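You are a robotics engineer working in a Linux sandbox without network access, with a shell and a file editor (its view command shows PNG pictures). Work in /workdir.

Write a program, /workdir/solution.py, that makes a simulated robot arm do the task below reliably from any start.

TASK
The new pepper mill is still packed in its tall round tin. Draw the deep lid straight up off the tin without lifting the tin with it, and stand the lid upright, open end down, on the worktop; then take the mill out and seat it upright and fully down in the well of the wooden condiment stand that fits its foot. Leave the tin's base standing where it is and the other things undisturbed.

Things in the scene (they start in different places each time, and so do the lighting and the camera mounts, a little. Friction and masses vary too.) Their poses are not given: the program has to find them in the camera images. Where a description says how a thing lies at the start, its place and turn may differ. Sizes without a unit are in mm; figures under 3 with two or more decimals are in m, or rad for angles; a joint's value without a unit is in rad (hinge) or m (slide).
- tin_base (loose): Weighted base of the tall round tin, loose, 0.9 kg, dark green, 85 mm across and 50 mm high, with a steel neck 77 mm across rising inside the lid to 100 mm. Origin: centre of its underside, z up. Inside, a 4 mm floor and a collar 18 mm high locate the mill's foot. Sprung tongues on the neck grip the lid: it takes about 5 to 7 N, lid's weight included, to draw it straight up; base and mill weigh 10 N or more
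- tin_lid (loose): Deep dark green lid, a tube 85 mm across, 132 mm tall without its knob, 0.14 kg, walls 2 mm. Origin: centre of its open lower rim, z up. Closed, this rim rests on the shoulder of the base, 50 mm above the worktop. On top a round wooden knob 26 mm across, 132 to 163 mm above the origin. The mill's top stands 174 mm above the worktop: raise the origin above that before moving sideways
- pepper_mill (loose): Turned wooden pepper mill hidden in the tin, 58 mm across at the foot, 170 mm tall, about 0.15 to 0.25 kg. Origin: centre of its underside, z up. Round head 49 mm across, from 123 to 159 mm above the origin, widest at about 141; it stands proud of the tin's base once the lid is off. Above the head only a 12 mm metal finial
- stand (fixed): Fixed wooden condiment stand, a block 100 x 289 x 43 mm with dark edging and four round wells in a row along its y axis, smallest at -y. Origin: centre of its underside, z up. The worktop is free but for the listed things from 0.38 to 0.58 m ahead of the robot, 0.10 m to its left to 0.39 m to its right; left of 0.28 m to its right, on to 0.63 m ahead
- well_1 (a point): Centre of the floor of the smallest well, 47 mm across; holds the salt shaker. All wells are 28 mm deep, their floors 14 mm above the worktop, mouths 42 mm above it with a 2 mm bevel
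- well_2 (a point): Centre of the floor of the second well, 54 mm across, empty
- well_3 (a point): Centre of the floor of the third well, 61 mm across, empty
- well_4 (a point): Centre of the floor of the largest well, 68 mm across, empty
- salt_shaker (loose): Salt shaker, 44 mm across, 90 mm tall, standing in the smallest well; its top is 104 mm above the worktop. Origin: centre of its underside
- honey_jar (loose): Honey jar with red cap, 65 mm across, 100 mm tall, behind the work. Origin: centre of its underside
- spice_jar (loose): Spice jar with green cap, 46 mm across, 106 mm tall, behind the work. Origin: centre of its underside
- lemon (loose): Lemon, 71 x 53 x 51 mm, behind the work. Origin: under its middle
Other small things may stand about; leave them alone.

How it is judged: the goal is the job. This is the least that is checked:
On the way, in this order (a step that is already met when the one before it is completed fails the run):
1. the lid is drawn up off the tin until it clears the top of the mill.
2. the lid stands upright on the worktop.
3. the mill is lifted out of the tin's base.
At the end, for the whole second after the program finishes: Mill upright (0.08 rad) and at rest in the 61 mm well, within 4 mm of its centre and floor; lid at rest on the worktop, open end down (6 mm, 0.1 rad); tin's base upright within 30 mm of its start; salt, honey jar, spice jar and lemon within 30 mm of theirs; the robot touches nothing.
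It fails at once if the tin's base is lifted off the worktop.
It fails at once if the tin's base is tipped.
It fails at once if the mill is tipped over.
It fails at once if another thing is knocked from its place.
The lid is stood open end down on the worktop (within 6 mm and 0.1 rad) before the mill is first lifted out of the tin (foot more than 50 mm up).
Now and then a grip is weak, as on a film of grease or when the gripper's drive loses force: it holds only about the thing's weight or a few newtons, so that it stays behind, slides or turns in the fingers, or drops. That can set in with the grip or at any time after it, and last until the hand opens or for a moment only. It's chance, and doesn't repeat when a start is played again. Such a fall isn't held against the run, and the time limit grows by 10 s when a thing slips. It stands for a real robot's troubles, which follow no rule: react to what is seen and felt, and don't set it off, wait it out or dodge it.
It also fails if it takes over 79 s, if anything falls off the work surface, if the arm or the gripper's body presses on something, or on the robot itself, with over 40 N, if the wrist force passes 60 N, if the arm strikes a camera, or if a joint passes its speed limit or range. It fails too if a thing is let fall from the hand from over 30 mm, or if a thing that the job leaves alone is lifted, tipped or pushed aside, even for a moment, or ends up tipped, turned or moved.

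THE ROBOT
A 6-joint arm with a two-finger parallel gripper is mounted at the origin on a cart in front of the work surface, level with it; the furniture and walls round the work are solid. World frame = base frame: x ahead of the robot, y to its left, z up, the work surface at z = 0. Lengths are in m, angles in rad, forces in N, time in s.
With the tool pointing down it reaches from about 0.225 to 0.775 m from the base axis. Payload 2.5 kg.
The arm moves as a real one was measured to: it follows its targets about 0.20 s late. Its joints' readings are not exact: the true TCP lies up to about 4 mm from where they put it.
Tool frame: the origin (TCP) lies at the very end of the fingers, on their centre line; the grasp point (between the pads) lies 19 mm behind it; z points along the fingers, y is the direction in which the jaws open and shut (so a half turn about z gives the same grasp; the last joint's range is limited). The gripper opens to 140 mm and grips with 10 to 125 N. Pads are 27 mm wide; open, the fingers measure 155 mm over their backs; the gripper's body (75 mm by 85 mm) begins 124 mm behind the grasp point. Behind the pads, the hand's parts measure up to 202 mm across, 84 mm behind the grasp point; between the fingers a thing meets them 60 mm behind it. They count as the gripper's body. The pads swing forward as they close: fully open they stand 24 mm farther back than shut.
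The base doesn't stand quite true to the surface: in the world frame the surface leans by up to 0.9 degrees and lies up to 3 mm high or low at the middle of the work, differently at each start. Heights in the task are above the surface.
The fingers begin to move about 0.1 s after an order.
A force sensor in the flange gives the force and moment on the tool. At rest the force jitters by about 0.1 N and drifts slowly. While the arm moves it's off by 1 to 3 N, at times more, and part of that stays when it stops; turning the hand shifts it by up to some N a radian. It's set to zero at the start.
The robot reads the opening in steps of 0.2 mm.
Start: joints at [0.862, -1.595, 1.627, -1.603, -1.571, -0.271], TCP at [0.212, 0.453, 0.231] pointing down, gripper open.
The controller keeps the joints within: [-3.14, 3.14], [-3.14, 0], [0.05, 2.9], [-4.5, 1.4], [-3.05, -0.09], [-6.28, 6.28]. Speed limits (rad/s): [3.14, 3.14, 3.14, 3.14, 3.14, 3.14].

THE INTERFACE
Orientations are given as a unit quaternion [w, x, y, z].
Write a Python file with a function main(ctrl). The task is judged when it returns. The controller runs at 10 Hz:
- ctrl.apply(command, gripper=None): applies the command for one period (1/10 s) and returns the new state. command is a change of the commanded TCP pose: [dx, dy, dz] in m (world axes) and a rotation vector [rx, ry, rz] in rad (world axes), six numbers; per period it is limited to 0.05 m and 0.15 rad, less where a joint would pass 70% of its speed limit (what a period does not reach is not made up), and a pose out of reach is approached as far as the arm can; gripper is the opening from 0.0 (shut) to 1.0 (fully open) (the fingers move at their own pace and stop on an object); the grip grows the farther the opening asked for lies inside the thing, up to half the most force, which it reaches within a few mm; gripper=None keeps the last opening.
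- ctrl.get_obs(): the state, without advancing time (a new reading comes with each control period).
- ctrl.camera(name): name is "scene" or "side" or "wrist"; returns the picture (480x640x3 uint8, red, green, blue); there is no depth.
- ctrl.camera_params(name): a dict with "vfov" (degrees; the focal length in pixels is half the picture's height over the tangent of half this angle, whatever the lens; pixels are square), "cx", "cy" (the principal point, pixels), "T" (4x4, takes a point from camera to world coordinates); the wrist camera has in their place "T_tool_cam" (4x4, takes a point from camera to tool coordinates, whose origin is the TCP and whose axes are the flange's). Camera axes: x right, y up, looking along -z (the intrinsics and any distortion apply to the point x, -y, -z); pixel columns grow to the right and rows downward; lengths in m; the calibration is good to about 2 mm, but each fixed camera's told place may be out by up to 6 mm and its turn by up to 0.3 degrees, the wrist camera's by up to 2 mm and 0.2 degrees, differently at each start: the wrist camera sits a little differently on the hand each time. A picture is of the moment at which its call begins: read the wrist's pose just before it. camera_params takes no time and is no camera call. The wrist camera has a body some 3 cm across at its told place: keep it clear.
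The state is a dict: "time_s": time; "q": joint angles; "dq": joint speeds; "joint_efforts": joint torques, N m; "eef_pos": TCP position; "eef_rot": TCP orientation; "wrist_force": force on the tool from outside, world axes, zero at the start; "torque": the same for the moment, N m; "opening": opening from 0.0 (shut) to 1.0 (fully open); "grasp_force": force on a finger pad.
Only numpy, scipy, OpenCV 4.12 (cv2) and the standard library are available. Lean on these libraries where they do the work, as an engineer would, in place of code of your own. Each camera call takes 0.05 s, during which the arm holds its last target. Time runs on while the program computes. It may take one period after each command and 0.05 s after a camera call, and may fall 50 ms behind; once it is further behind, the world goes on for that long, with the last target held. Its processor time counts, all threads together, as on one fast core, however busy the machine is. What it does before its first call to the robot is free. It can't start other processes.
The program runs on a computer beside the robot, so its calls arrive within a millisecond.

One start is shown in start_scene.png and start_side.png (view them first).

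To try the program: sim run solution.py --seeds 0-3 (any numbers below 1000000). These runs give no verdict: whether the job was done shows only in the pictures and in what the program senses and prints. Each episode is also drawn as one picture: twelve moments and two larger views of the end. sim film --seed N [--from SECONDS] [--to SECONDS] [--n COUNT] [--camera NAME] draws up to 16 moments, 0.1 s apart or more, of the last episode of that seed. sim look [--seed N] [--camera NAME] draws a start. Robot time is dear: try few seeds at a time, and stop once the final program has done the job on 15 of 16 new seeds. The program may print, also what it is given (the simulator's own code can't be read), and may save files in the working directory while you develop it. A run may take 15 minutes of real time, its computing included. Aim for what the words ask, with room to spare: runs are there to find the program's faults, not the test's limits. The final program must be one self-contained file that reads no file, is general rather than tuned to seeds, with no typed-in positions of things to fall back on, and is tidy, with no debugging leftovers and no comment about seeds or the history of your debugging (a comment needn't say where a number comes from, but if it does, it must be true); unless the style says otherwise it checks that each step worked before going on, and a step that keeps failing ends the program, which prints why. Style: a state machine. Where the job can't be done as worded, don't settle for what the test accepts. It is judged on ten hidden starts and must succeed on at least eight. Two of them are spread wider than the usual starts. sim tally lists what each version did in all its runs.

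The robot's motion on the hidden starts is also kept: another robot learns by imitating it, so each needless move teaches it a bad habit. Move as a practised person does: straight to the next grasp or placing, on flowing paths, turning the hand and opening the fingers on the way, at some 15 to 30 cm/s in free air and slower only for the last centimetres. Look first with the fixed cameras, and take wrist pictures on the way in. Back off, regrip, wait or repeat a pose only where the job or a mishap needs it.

View /workdir/start_scene.png

View /workdir/start_side.png

```bash
cd /workdir; ls -la; sim --help; sim run --help; sim look --help; sim film --help; nproc; python3 -V
```

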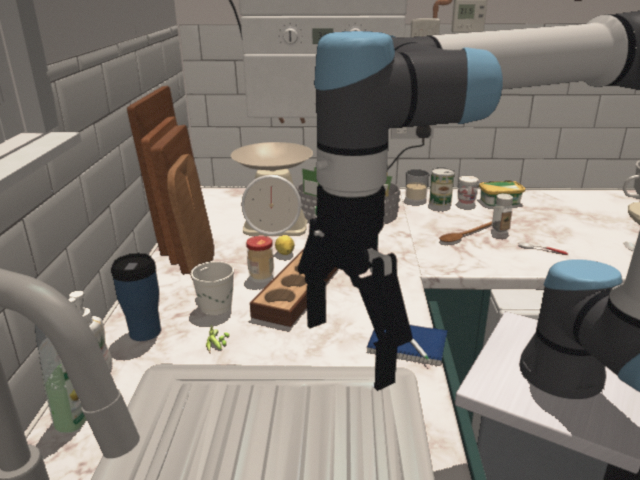

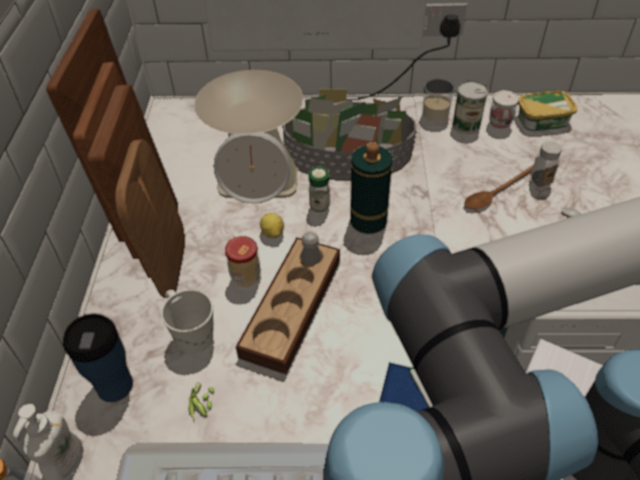

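```text
total 812
drwxr-xr-x  3 agent agent   4096 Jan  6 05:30 .
drwxr-xr-x 23 root  root    4096 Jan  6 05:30 ..
drwxr-xr-x  2 agent agent   4096 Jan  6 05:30 pics
-rw-r--r--  1 agent agent 434711 Jan  1  1970 start_scene.png
-rw-r--r--  1 agent agent 378436 Jan  1  1970 start_side.png
usage: sim [-h] {run,look,film,tally} ...

positional arguments:
  {run,look,film,tally}

options:
  -h, --help            show this help message and exit
usage: sim run [-h] [--seeds SEEDS] [--film] program

positional arguments:
  program

options:
  -h, --help     show this help message and exit
  --seeds SEEDS
  --film
usage: sim look [-h] [--seed SEED] [--camera CAMERA]

options:
  -h, --help       show this help message and exit
  --seed SEED
  --camera CAMERA
usage: sim film [-h] [--seed SEED] [--from START] [--to STOP] [--n N]
                [--camera CAMERA]

options:
  -h, --help       show this help message and exit
  --seed SEED
  --from START
  --to STOP
  --n N
  --camera CAMERA
4
Python 3.13.15
```

```bash
cd /workdir; mkdir -p dev; cat > dev/probe.py <<'E'
import numpy as np, cv2, pickle, time
def main(ctrl):
    o=ctrl.get_obs(); print(o)
    d={'obs':o}
    for c in ('scene','side','wrist'):
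        d[c]=(ctrl.camera(c),ctrl.camera_params(c)); print(c,d[c][1])
    pickle.dump(d,open('dev/p_%d.pkl'%(time.time()*1000),'wb'))
E
time sim run dev/probe.py --seeds 0; ls pics dev; for s in 1 2 3 4 5 6; do sim look --seed $s --camera side; done; sim look --seed 1; ls pics
```

```text
seed 0: ran (1.45 s)
  peaks (forces smoothed over 0.04 s; joint_speed as a share of its limit): {'wrist_N': 0.03, 'joint_speed': 0.0}
  printed:
    {'time_s': 0.0, 'q': array([ 0.861672, -1.594512,  1.627248, -1.603488, -1.5708  , -0.271368]), 'dq': array([ 0.00021083, -0.00024314, -0.00093864,  0.00013852, -0.00080001,
           -0.00011176]), 'joint_efforts': array([-3.22256446e-02, -2.30244934e+01, -2.36789741e+01, -2.61883950e+00,
           -1.91928117e-02,  1.66766521e-03]), 'eef_pos': array([0.21197007, 0.45283097, 0.23117984]), 'eef_rot': array([ 8.20419016e-06,  8.43773793e-01,  5.36698972e-01, -2.06707658e-05]), 'wrist_force': array([0., 0., 0.]), 'torque': array([-4.91877605e-05, -6.92087504e-04,  4.18650929e-04]), 'grasp_force': 0.0, 'opening': 1.0006857142857142}
    scene {'vfov': 46.663327491206516, 'cx': 326.13116262498755, 'cy': 241.83491396460195, 'T': array([[-0.8631676 ,  0.2061789 , -0.4609034 , -0.06493232],
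           [-0.5042035 , -0.40049686,  0.76510202,  0.91392435],
           [-0.02684248,  0.89280038,  0.44965204,  0.6906858 ],
           [ 0.        ,  0.        ,  0.        ,  1.        ]])}
    side {'vfov': 41.47840415859348, 'cx': 319.1783865629514, 'cy': 232.98466728585493, 'T': array([[-0.86669802,  0.35204844, -0.35340691,  0.12796112],
           [-0.49863675, -0.63130625,  0.59398132,  0.62946192],
           [-0.01399779,  0.69102411,  0.72269616,  1.02459646],
           [ 0.        ,  0.        ,  0.        ,  1.        ]])}
    wrist {'vfov': 55.41410033226919, 'cx': 322.02147179112325, 'cy': 242.76718249943542, 'T_tool_cam': array([[ 1.74547465e-03,  9.77442910e-01,  2.11192594e-01,
             6.90855851e-02],
           [ 9.99998219e-01, -1.85775644e-03,  3.33247112e-04,
            -1.28794912e-02],
           [ 7.18074427e-04,  2.11191636e-01, -9.77444411e-01,
            -2.23806617e-01],
           [ 0.00000000e+00,  0.00000000e+00,  0.00000000e+00,
             1.00000000e+00]])}
1 run
dev:
p_1799213436451.pkl
probe.py

pics:
picture: /workdir/pics/look_1.png
picture: /workdir/pics/look_2.png
picture: /workdir/pics/look_3.png
picture: /workdir/pics/look_4.png
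picture: /workdir/pics/look_5.png
picture: /workdir/pics/look_6.png
picture: /workdir/pics/look_7.png
look_1.png
look_2.png
look_3.png
look_4.png
look_5.png
look_6.png
look_7.png

real	0m12.125s
user	0m0.028s
sys	0m0.005s
```

```bash
cd /workdir; python3 -c "
import cv2,numpy as np
im=[cv2.imread(f'pics/look_{i}.png') for i in range(1,8)]
print([i.shape for i in im])
cv2.imwrite('dev/m.png',np.vstack([np.hstack(im[0:2]),np.hstack(im[2:4]),np.hstack(im[4:6])]))
"
```

View /workdir/dev/m.png

View /workdir/pics/look_7.png

```text
[(480, 640, 3), (480, 640, 3), (480, 640, 3), (480, 640, 3), (480, 640, 3), (480, 640, 3), (480, 640, 3)]
```

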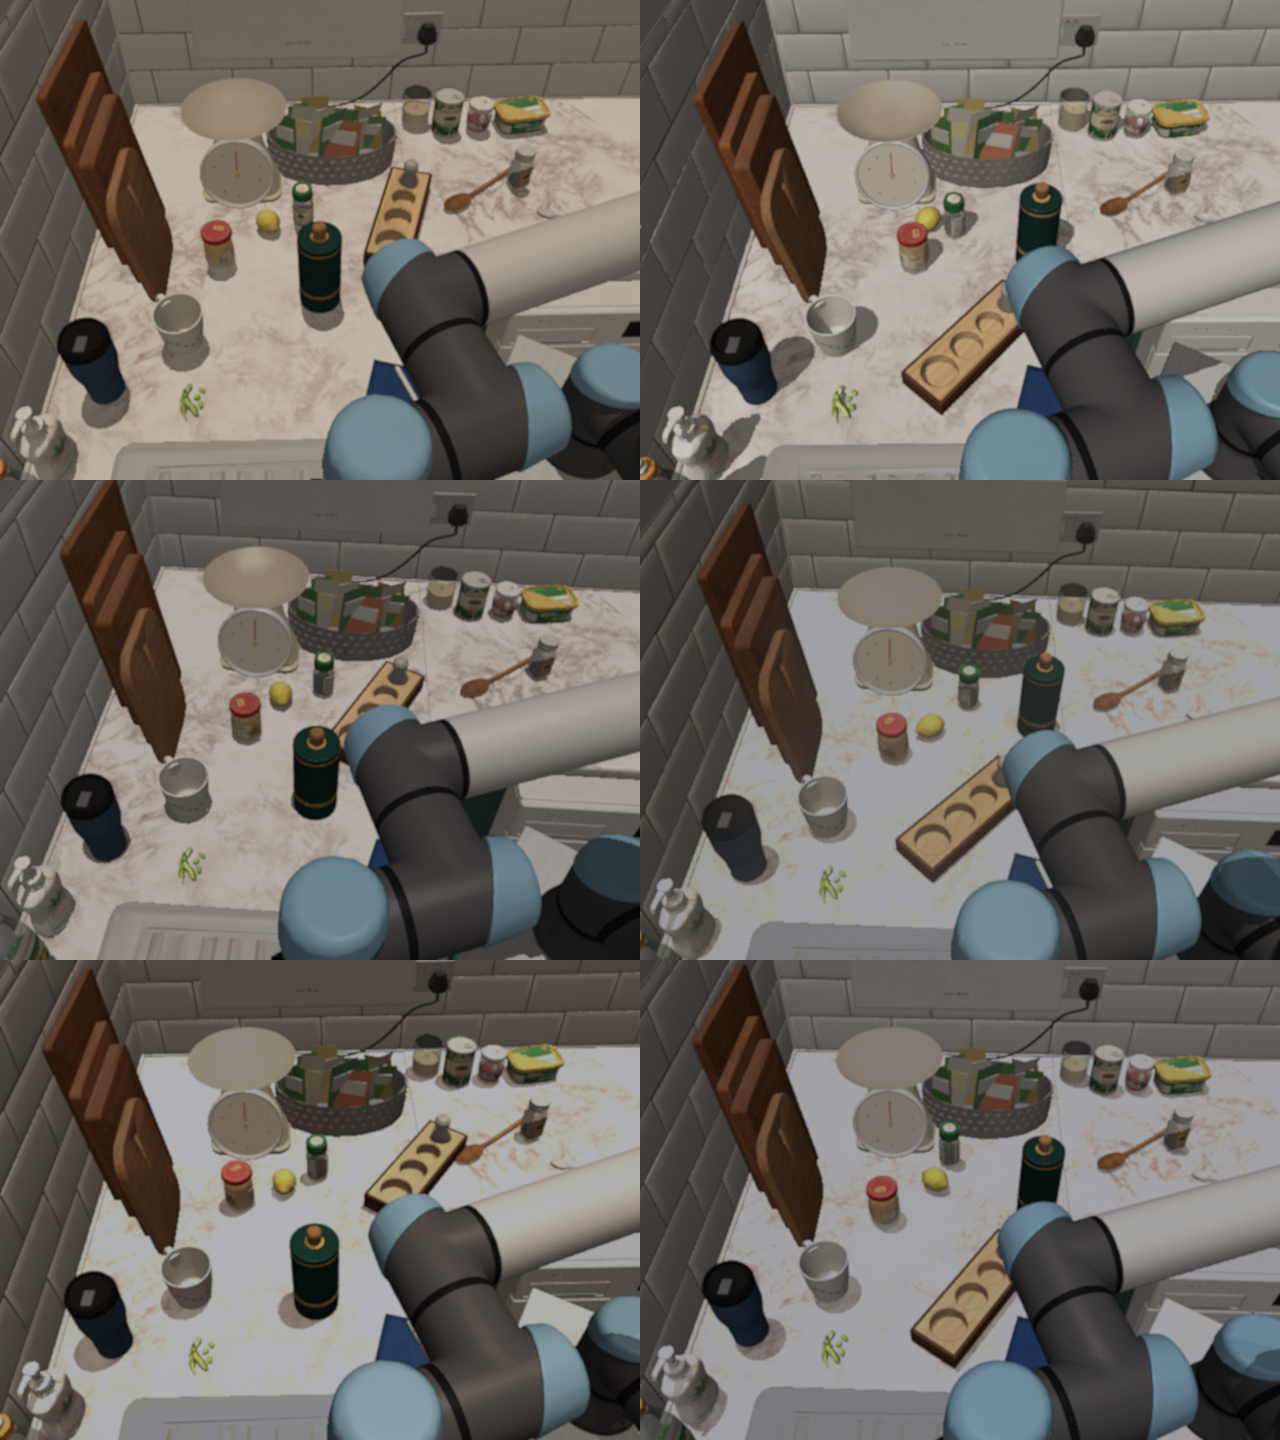

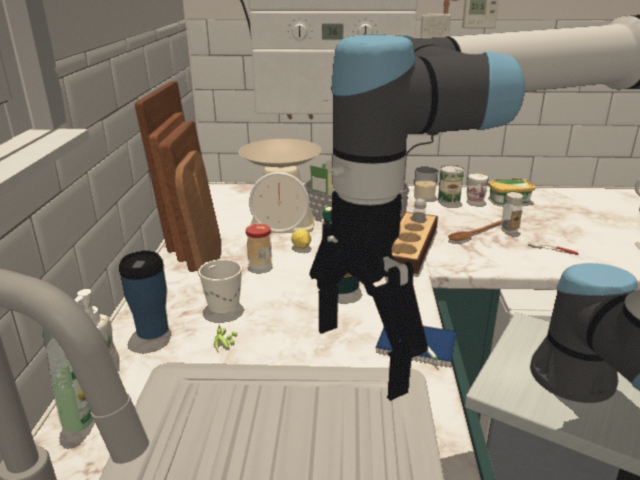

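```bash
cd /workdir; cat > dev/probe2.py <<'E'
import numpy as np, cv2, pickle, time
from scipy.spatial.transform import Rotation as R
def main(ctrl):
    o=ctrl.get_obs(); L=[];S=[]
    P={c:ctrl.camera_params(c) for c in ('scene','side','wrist')}
    def shot(c):
        o=ctrl.get_obs(); S.append((c,o,ctrl.camera(c)))
    for c in P: shot(c)
    p=o['eef_pos'].copy(); yaw=np.radians(64.9)
    g=np.array([0.48,-0.14,0.30]); N=30; p0=p.copy(); last=0
    for i in range(1,N+1):
        t=i/N; s=t*t*(3-2*t)
        d=(g-p0)*(s-last)
        o=ctrl.apply([*d,0,0,-yaw*(s-last)],0.8); last=s; p=p+d; L.append((p.copy(),o))
        if i in (10,15,20,25): shot('wrist'); shot('side')
    for i in range(8):
        o=ctrl.apply([0]*6); L.append((p.copy(),o))
    for c in P: shot(c)
    pickle.dump((P,L,S),open('dev/q_%d.pkl'%(time.time()*1000),'wb'))
E
time sim run dev/probe2.py --seeds 0-1; ls dev pics
cat > dev/mont.py <<'E'
import cv2,numpy as np
def mont(ims,path,cols=2,rgb=True,scale=1):
    ims=list(ims)
    while len(ims)%cols: ims.append(np.zeros_like(ims[0]))
    m=np.vstack([np.hstack(ims[i:i+cols]) for i in range(0,len(ims),cols)])
    if scale!=1: m=cv2.resize(m,None,fx=scale,fy=scale,interpolation=cv2.INTER_AREA if scale<1 else cv2.INTER_CUBIC)
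    cv2.imwrite(path,m[...,::-1] if rgb else m)
E
cd dev; python3 -c "
import pickle,glob,numpy as np
from mont import *
np.set_printoptions(precision=4,suppress=True,linewidth=150)
for k,f in enumerate(sorted(glob.glob('q_*.pkl'))):
    P,L,S=pickle.load(open(f,'rb'))
    mont([s[2] for s in S[2:]],f'm{k}.png',3)
    print(P['wrist'])
for p,o in L: print(round(o['time_s'],2),p,o['eef_pos'],o['wrist_force'],round(o['opening'],3))
"
```

View /workdir/dev/m0.png

```text
seed 0: ran (5.8 s)
  peaks (forces smoothed over 0.04 s; joint_speed as a share of its limit): {'wrist_N': 1.91, 'joint_speed': 0.27}
seed 1: ran (5.8 s)
  peaks (forces smoothed over 0.04 s; joint_speed as a share of its limit): {'wrist_N': 1.91, 'joint_speed': 0.27}
seed 0 drawn, picture: /workdir/pics/film_3_0.png
seed 1 drawn, picture: /workdir/pics/film_3_1.png
2 run
dev:
m.png
p_1799213436451.pkl
probe.py
probe2.py
q_1799213550692.pkl
q_1799213552369.pkl

pics:
film_3_0.png
film_3_1.png
look_1.png
look_2.png
look_3.png
look_4.png
look_5.png
look_6.png
look_7.png
{'vfov': 55.41410033226919, 'cx': 322.02147179112325, 'cy': 242.76718249943542, 'T_tool_cam': array([[ 0.0017,  0.9774,  0.2112,  0.0691],
       [ 1.    , -0.0019,  0.0003, -0.0129],
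       [ 0.0007,  0.2112, -0.9774, -0.2238],
       [ 0.    ,  0.    ,  0.    ,  1.    ]])}
{'vfov': 55.41410033226919, 'cx': 322.02147179112325, 'cy': 242.76718249943542, 'T_tool_cam': array([[ 0.0017,  0.9774,  0.2112,  0.0691],
       [ 1.    , -0.0019,  0.0003, -0.0129],
       [ 0.0007,  0.2112, -0.9774, -0.2238],
       [ 0.    ,  0.    ,  0.    ,  1.    ]])}
0.25 [0.2128 0.4509 0.2314] [0.212  0.4527 0.2312] [-0.1139  0.1809 -0.3642] 1.001
0.35 [0.2154 0.4453 0.2321] [0.2125 0.4517 0.2313] [-0.1198  0.8062 -0.079 ] 0.84
0.45 [0.2195 0.4363 0.2331] [0.214  0.4483 0.2317] [-0.4483  0.853   0.2713] 0.8
0.55 [0.225  0.4241 0.2345] [0.2169 0.442  0.2324] [-0.184   1.1382  0.4161] 0.8
0.65 [0.2318 0.4089 0.2363] [0.2213 0.4325 0.2336] [-0.3308  0.9052 -0.5621] 0.8
0.75 [0.2398 0.3912 0.2384] [0.2271 0.42   0.2351] [-0.3921  1.1012 -1.225 ] 0.8
0.85 [0.2489 0.3711 0.2407] [0.2342 0.4047 0.2369] [-1.0517  0.108  -0.1312] 0.8
0.95 [0.259  0.3489 0.2433] [0.2425 0.3868 0.2391] [-0.7206  0.3288 -0.1216] 0.8
1.05 [0.2699 0.3248 0.2461] [0.2519 0.3665 0.2415] [-1.587  -0.1808  0.5019] 0.8
1.15 [0.2815 0.2992 0.249 ] [0.2622 0.3442 0.2441] [-1.9889 -0.3955 -1.0978] 0.8
1.35 [0.2937 0.2722 0.2522] [0.2788 0.3067 0.2484] [-2.021   0.1236  0.0782] 0.8
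1.45 [0.3063 0.2442 0.2554] [0.287  0.2888 0.2504] [-1.2263  0.8479 -0.5808] 0.8
1.55 [0.3193 0.2154 0.2588] [0.298  0.2655 0.2531] [-2.1211  0.2563  0.0767] 0.8
1.65 [0.3326 0.186  0.2622] [0.3103 0.239  0.2562] [-2.8712  0.5687 -0.3594] 0.8
1.75 [0.346  0.1564 0.2656] [0.3233 0.2109 0.2594] [-2.996  -0.4049 -0.4681] 0.8
1.95 [0.3594 0.1268 0.269 ] [0.3429 0.1658 0.2646] [-2.8265  0.3499 -0.4778] 0.8
2.05 [0.3726 0.0975 0.2724] [0.3519 0.1459 0.2669] [-3.6644  0.0787  0.0601] 0.8
2.15 [0.3857 0.0687 0.2758] [0.3636 0.1209 0.2699] [-3.5518  0.5291 -0.3983] 0.8
2.25 [0.3983 0.0407 0.279 ] [0.3762 0.0936 0.2731] [-2.8378 -0.3469 -0.5256] 0.8
2.35 [0.4105 0.0137 0.2822] [0.3888 0.0657 0.2764] [-4.0295 -0.5963  0.3216] 0.8
2.55 [ 0.4221 -0.0119  0.2851] [0.4073 0.0228 0.2811] [-5.0208 -0.0313 -0.4628] 0.8
2.65 [ 0.433  -0.036   0.2879] [0.4153 0.005  0.2834] [-4.966   0.0305  0.5387] 0.8
2.75 [ 0.443  -0.0582  0.2905] [ 0.425  -0.0162  0.2859] [-5.0362 -0.8648  0.8118] 0.8
2.85 [ 0.4521 -0.0783  0.2928] [ 0.435  -0.0383  0.2885] [-4.8781 -0.9029  0.1361] 0.8
2.95 [ 0.4601 -0.0961  0.2949] [ 0.4446 -0.0596  0.291 ] [-6.3402 -1.1269  0.1553] 0.8
3.15 [ 0.467  -0.1112  0.2967] [ 0.4577 -0.0898  0.2942] [-5.8114 -0.0999  0.1766] 0.8
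3.25 [ 0.4725 -0.1234  0.2981] [ 0.4626 -0.1008  0.2956] [-5.5729  0.2363 -0.7001] 0.8
3.35 [ 0.4766 -0.1324  0.2991] [ 0.4679 -0.1126  0.297 ] [-6.6849 -1.145  -0.1965] 0.8
3.45 [ 0.4791 -0.1381  0.2998] [ 0.4726 -0.1232  0.2981] [-6.2618 -0.3275  0.3705] 0.8
3.55 [ 0.48 -0.14  0.3 ] [ 0.4762 -0.1313  0.299 ] [-6.0171 -0.2839 -0.3225] 0.8
3.65 [ 0.48 -0.14  0.3 ] [ 0.4783 -0.1362  0.2995] [-6.4055 -0.6182 -0.4828] 0.8
3.75 [ 0.48 -0.14  0.3 ] [ 0.4794 -0.1386  0.2998] [-5.928  -0.1609 -0.3651] 0.8
3.85 [ 0.48 -0.14  0.3 ] [ 0.4798 -0.1395  0.2999] [-6.4044  0.1721 -0.3653] 0.8
3.95 [ 0.48 -0.14  0.3 ] [ 0.4799 -0.1398  0.3   ] [-6.49   -0.1175 -0.2005] 0.8
4.05 [ 0.48 -0.14  0.3 ] [ 0.48   -0.1399  0.3   ] [-6.7658  0.0916 -0.2269] 0.8
4.15 [ 0.48 -0.14  0.3 ] [ 0.48 -0.14  0.3 ] [-6.4778  0.0252 -0.1954] 0.8
4.25 [ 0.48 -0.14  0.3 ] [ 0.48 -0.14  0.3 ] [-6.6382 -0.0196 -0.2582] 0.8
4.35 [ 0.48 -0.14  0.3 ] [ 0.48 -0.14  0.3 ] [-6.859   0.2541  0.0144] 0.8

real	0m25.098s
user	0m0.038s
sys	0m0.005s
```

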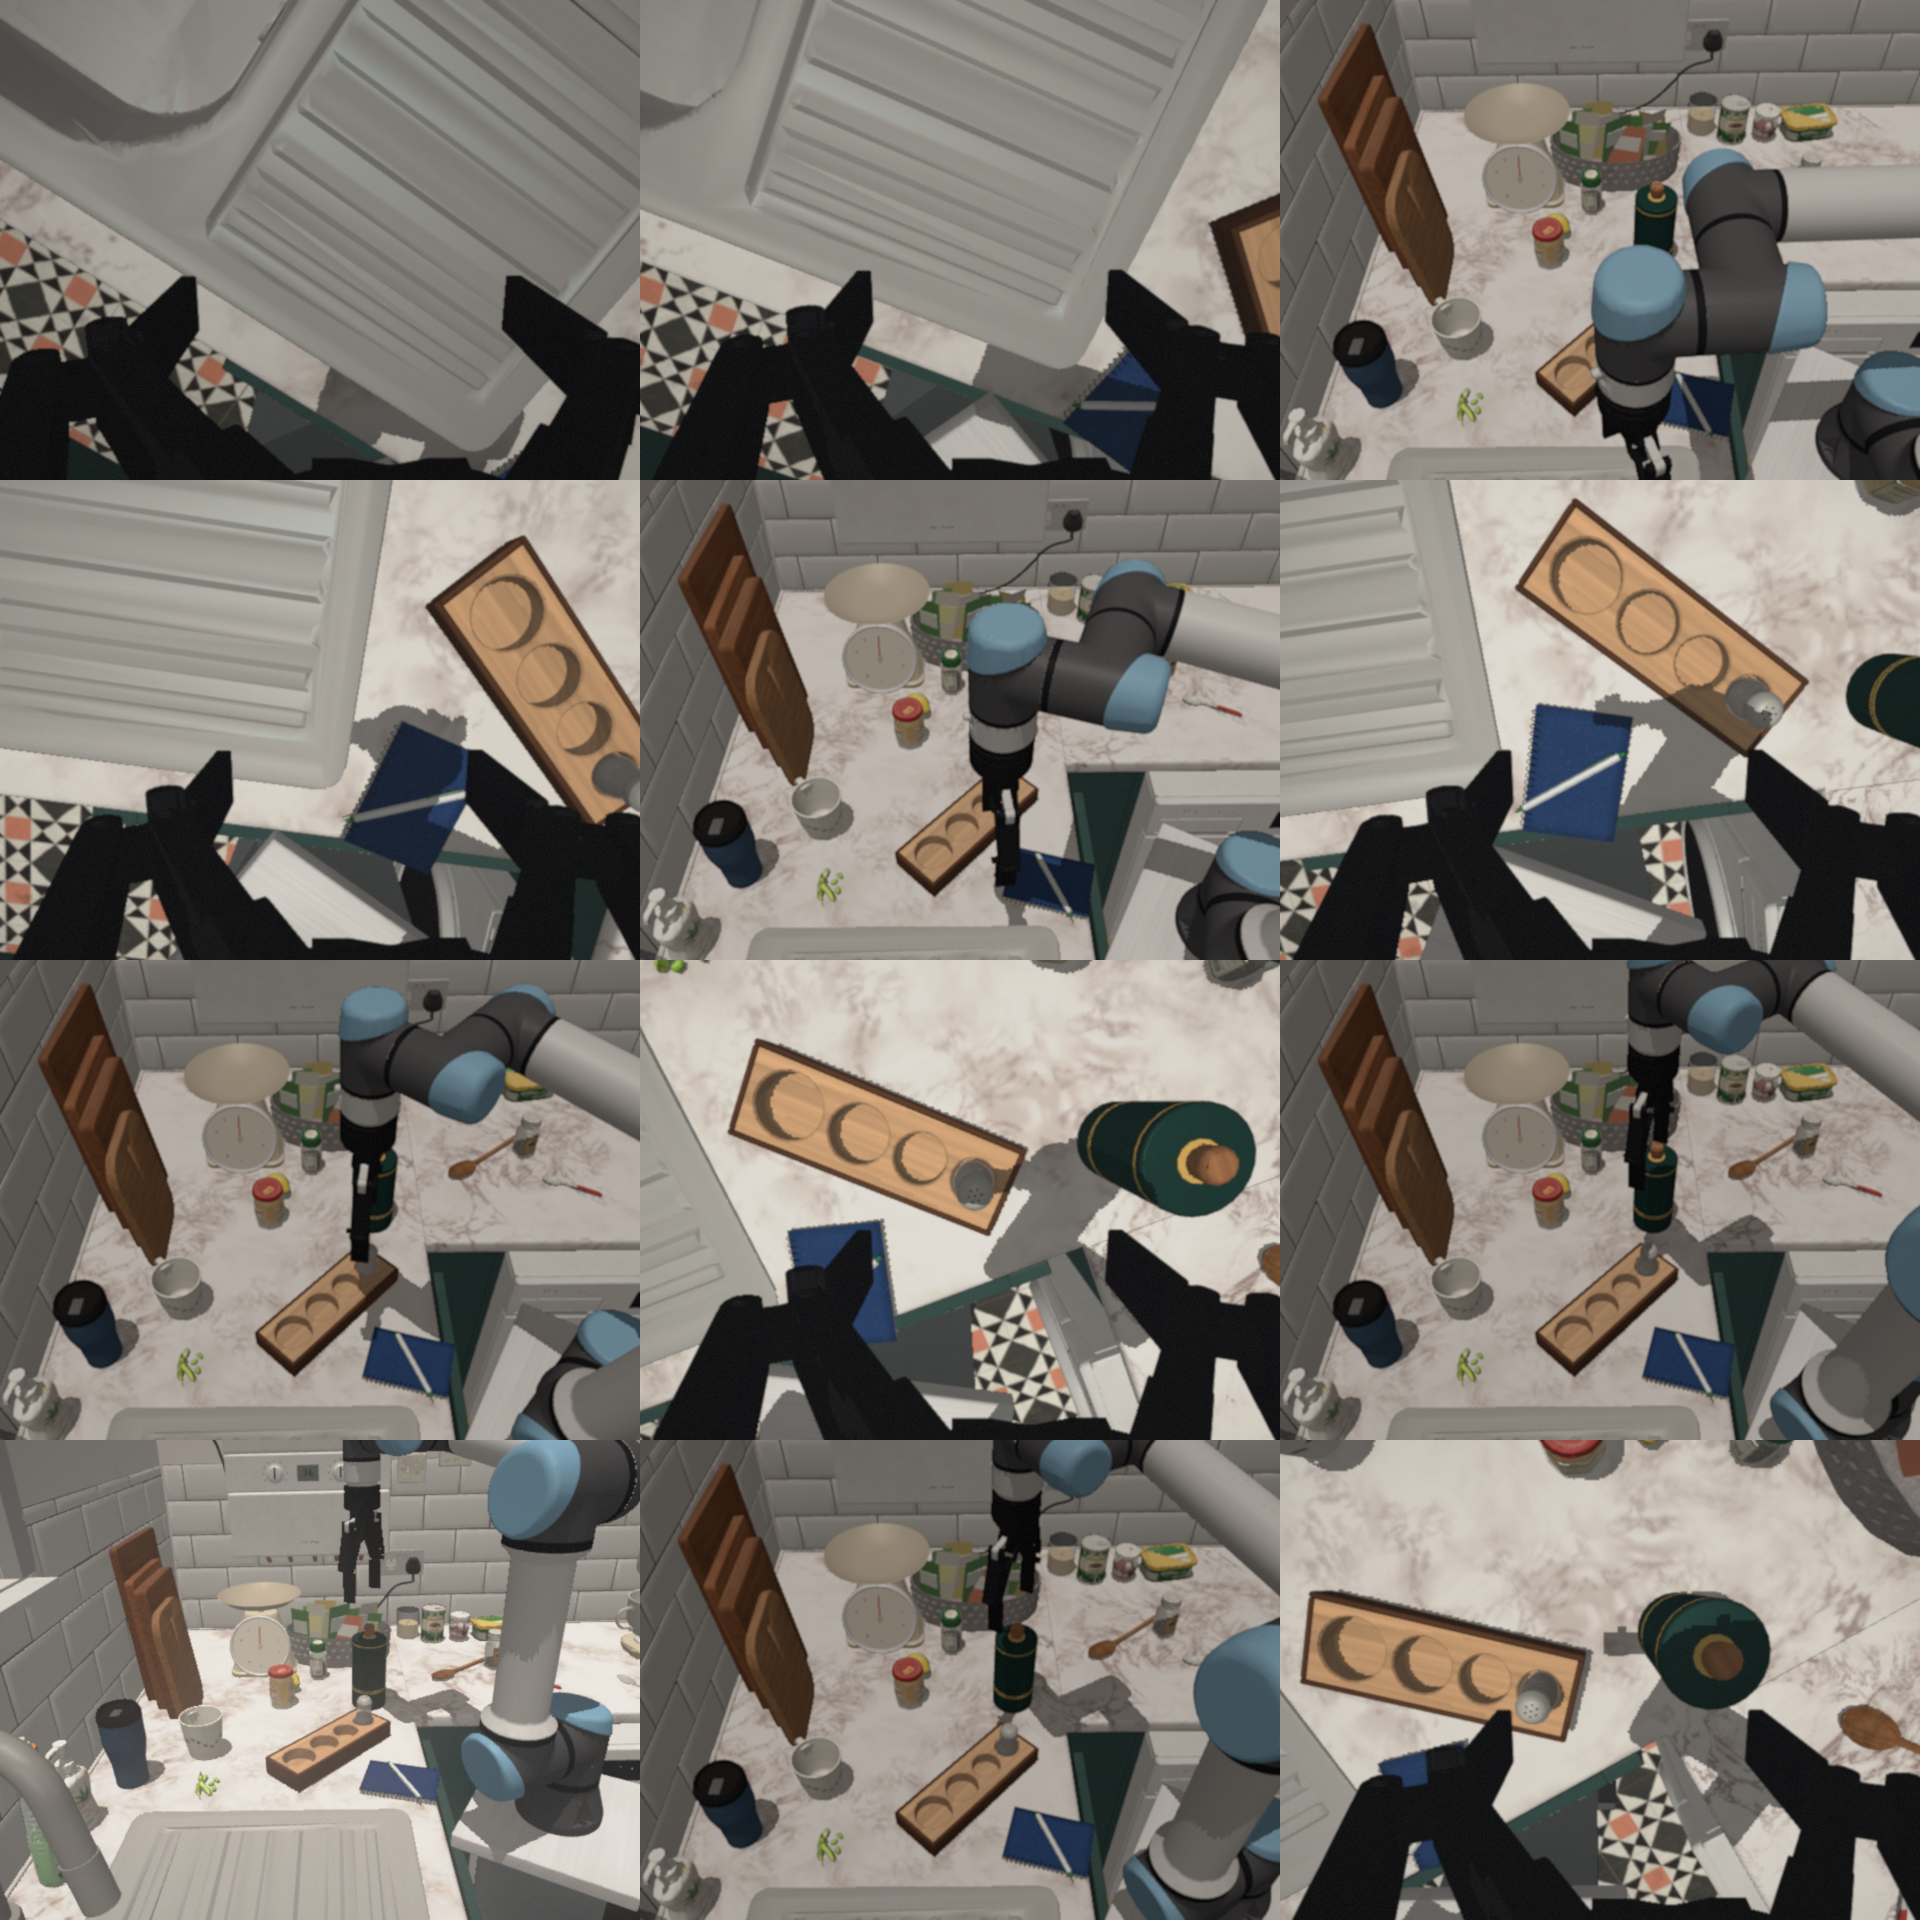

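View /workdir/dev/m1.png

```bash
cd /workdir/dev; cat > geo.py <<'E'
import numpy as np, cv2
from scipy.spatial.transform import Rotation as R
def Tof(P,c,o):
    if c!='wrist': return P[c]['T']
    T=np.eye(4);T[:3,:3]=R.from_quat(np.roll(o['eef_rot'],-1)).as_matrix();T[:3,3]=o['eef_pos']
    return T@P[c]['T_tool_cam']
def proj(p,T,X):
    f=240/np.tan(np.radians(p['vfov']/2)); q=(X-T[:3,3])@T[:3,:3]
    return np.stack([p['cx']+f*q[...,0]/-q[...,2],p['cy']-f*q[...,1]/-q[...,2]],-1)
def ortho(im,p,T,z):
    xs=np.arange(0.85,0.25,-0.001);ys=np.arange(0.3,-0.5,-0.001)
    X=np.stack([*np.meshgrid(xs,ys,indexing='ij'),np.full((len(xs),len(ys)),z)],-1)
    uv=proj(p,T,X).astype(np.float32); o=cv2.remap(im,uv[...,0],uv[...,1],cv2.INTER_LINEAR)
    pts=np.array([[.38,.1],[.63,.1],[.63,-.28],[.58,-.28],[.58,-.39],[.38,-.39]])
    cv2.polylines(o,[np.int32(np.c_[(0.3-pts[:,1])*1000,(0.85-pts[:,0])*1000])],True,(0,255,0),1)
    return o
E
python3 -c "
import pickle,glob,numpy as np
from mont import *;from geo import *
ims=[]
for k,f in enumerate(sorted(glob.glob('q_*.pkl'))):
    P,L,S=pickle.load(open(f,'rb'))
    print(P['side'])
    for c,o,im in S[-2:]: ims.append(ortho(im,P[c],Tof(P,c,o),0.0))
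mont(ims,'m.png')
"
```

View /workdir/dev/m.png

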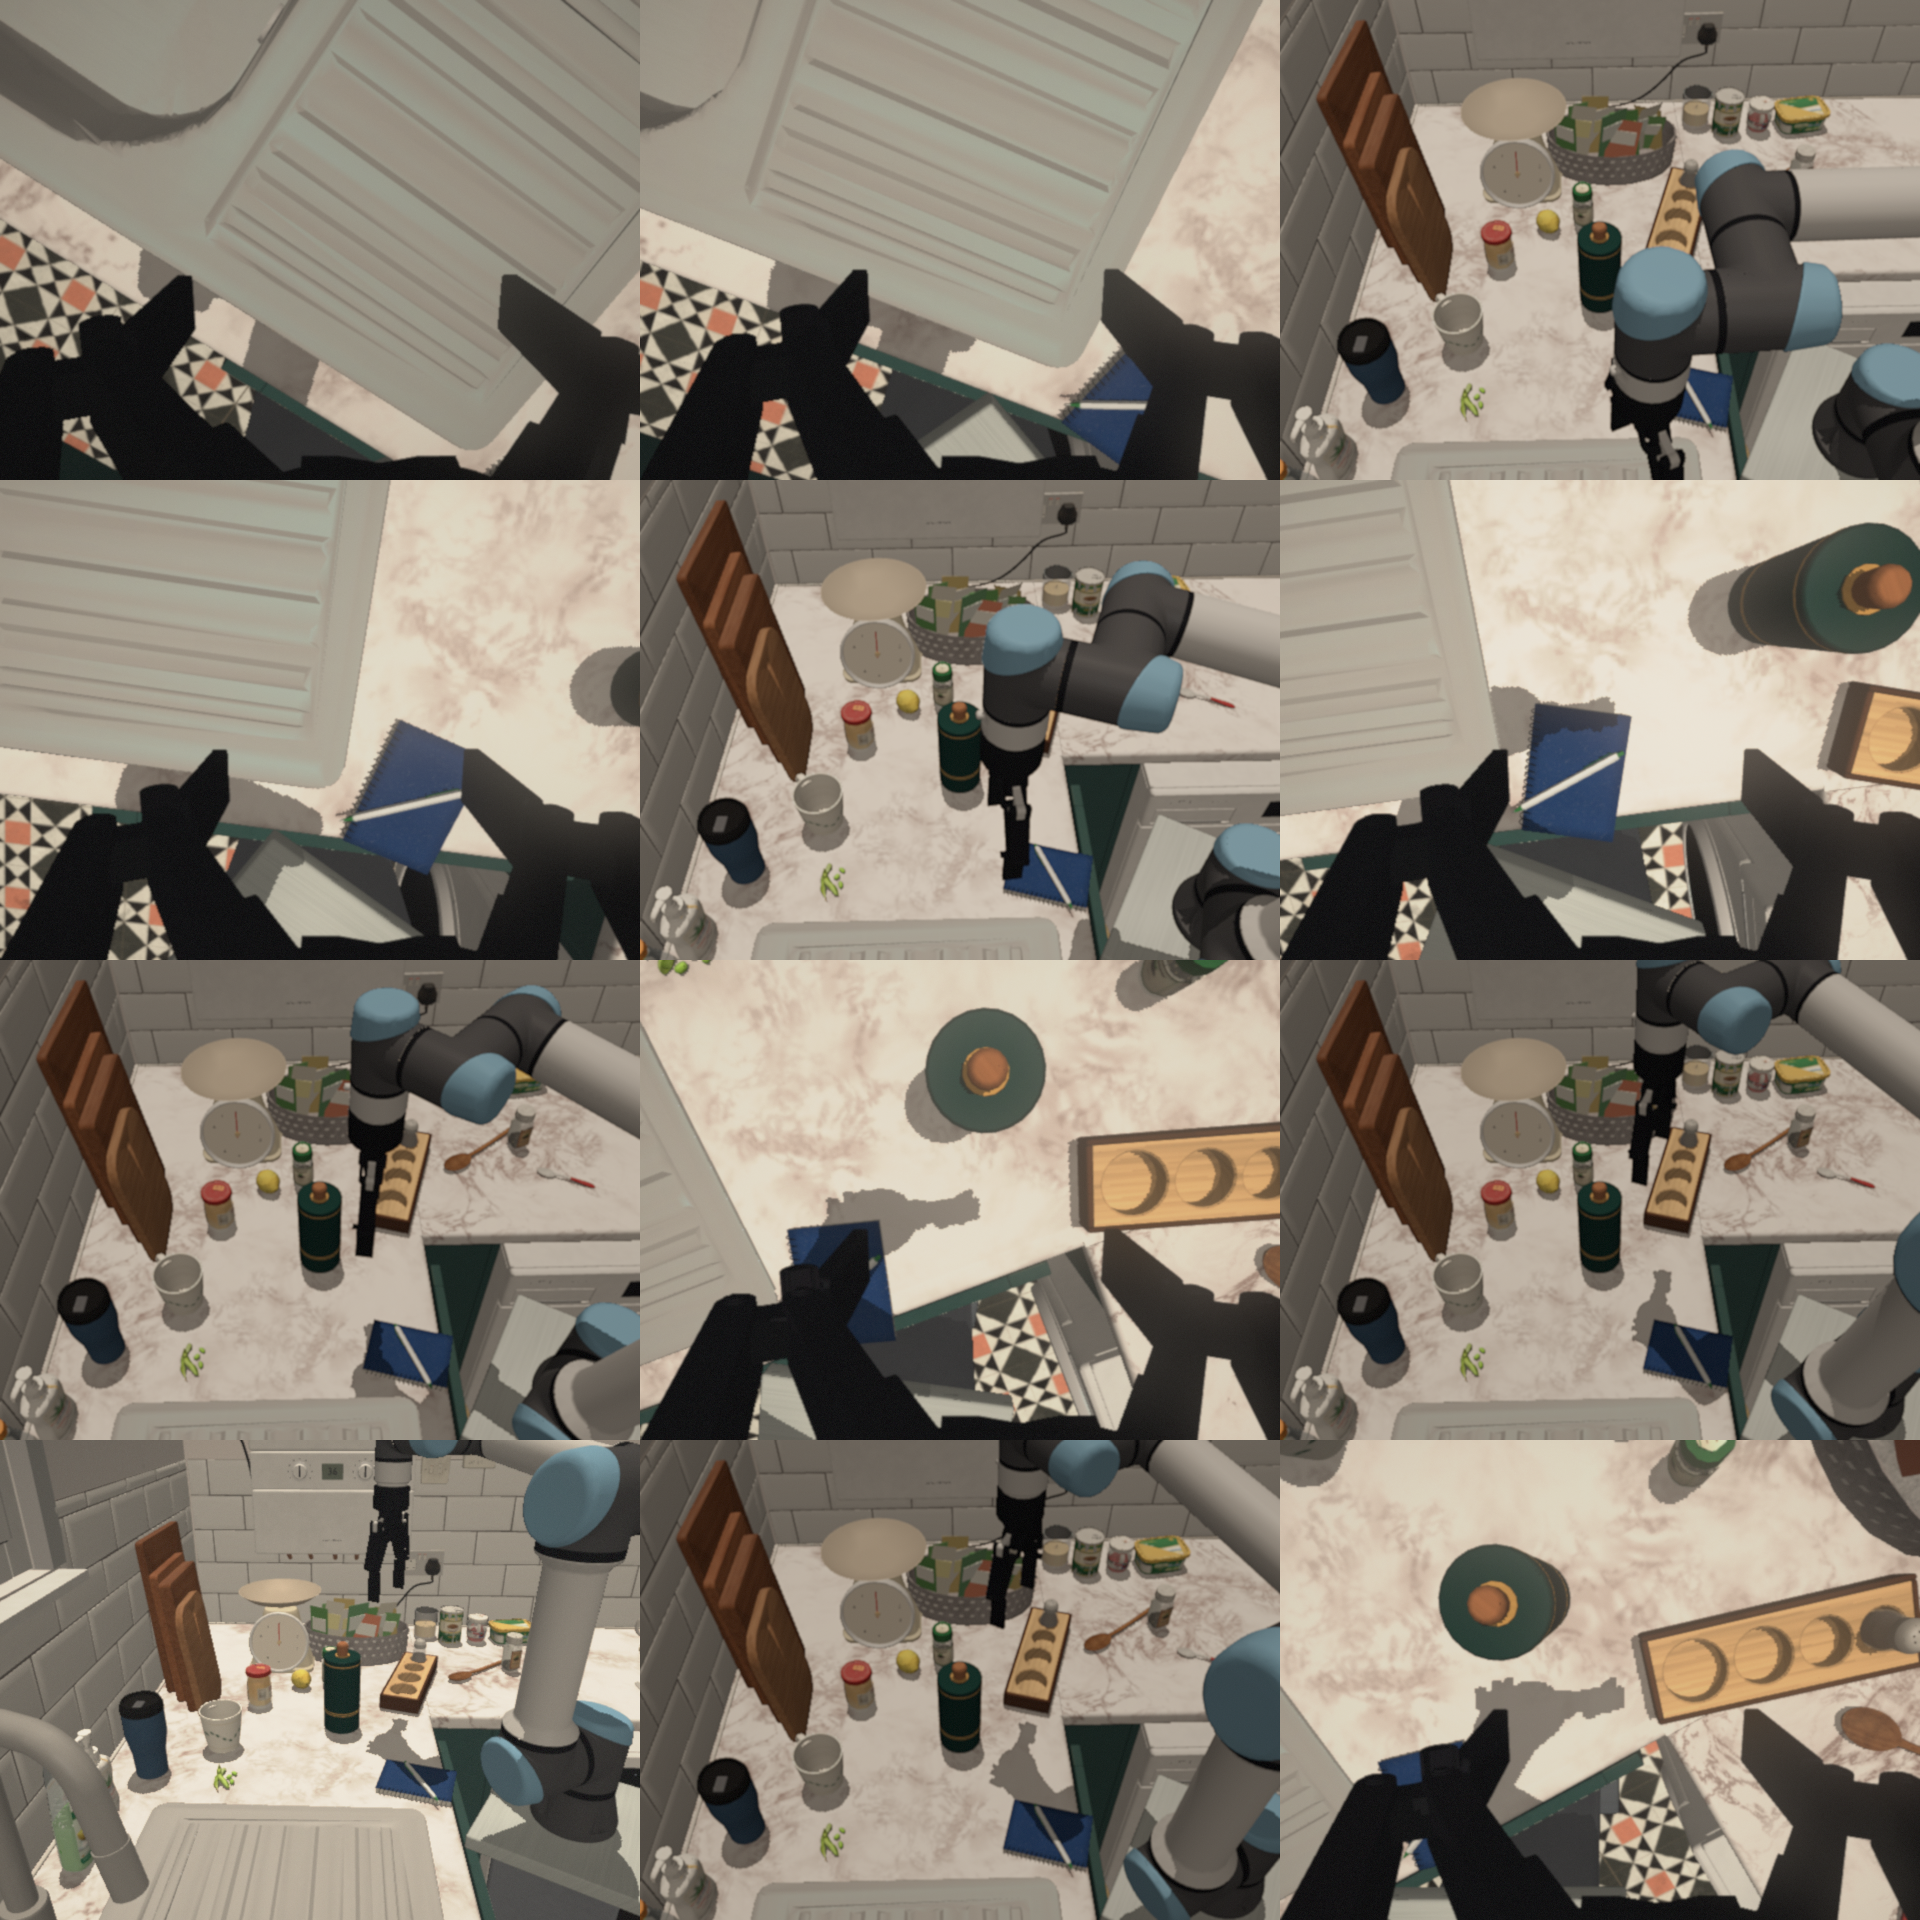

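```text
{'vfov': 41.47840415859348, 'cx': 319.1783865629514, 'cy': 232.98466728585493, 'T': array([[-0.86669802,  0.35204844, -0.35340691,  0.12796112],
       [-0.49863675, -0.63130625,  0.59398132,  0.62946192],
       [-0.01399779,  0.69102411,  0.72269616,  1.02459646],
       [ 0.        ,  0.        ,  0.        ,  1.        ]])}
{'vfov': 41.47840415859348, 'cx': 319.1783865629514, 'cy': 232.98466728585493, 'T': array([[-0.87666499,  0.35610325, -0.32349492,  0.15821347],
       [-0.48105526, -0.6395263 ,  0.59965986,  0.64383591],
       [ 0.00665732,  0.68131974,  0.73195567,  1.0433618 ],
       [ 0.        ,  0.        ,  0.        ,  1.        ]])}
```

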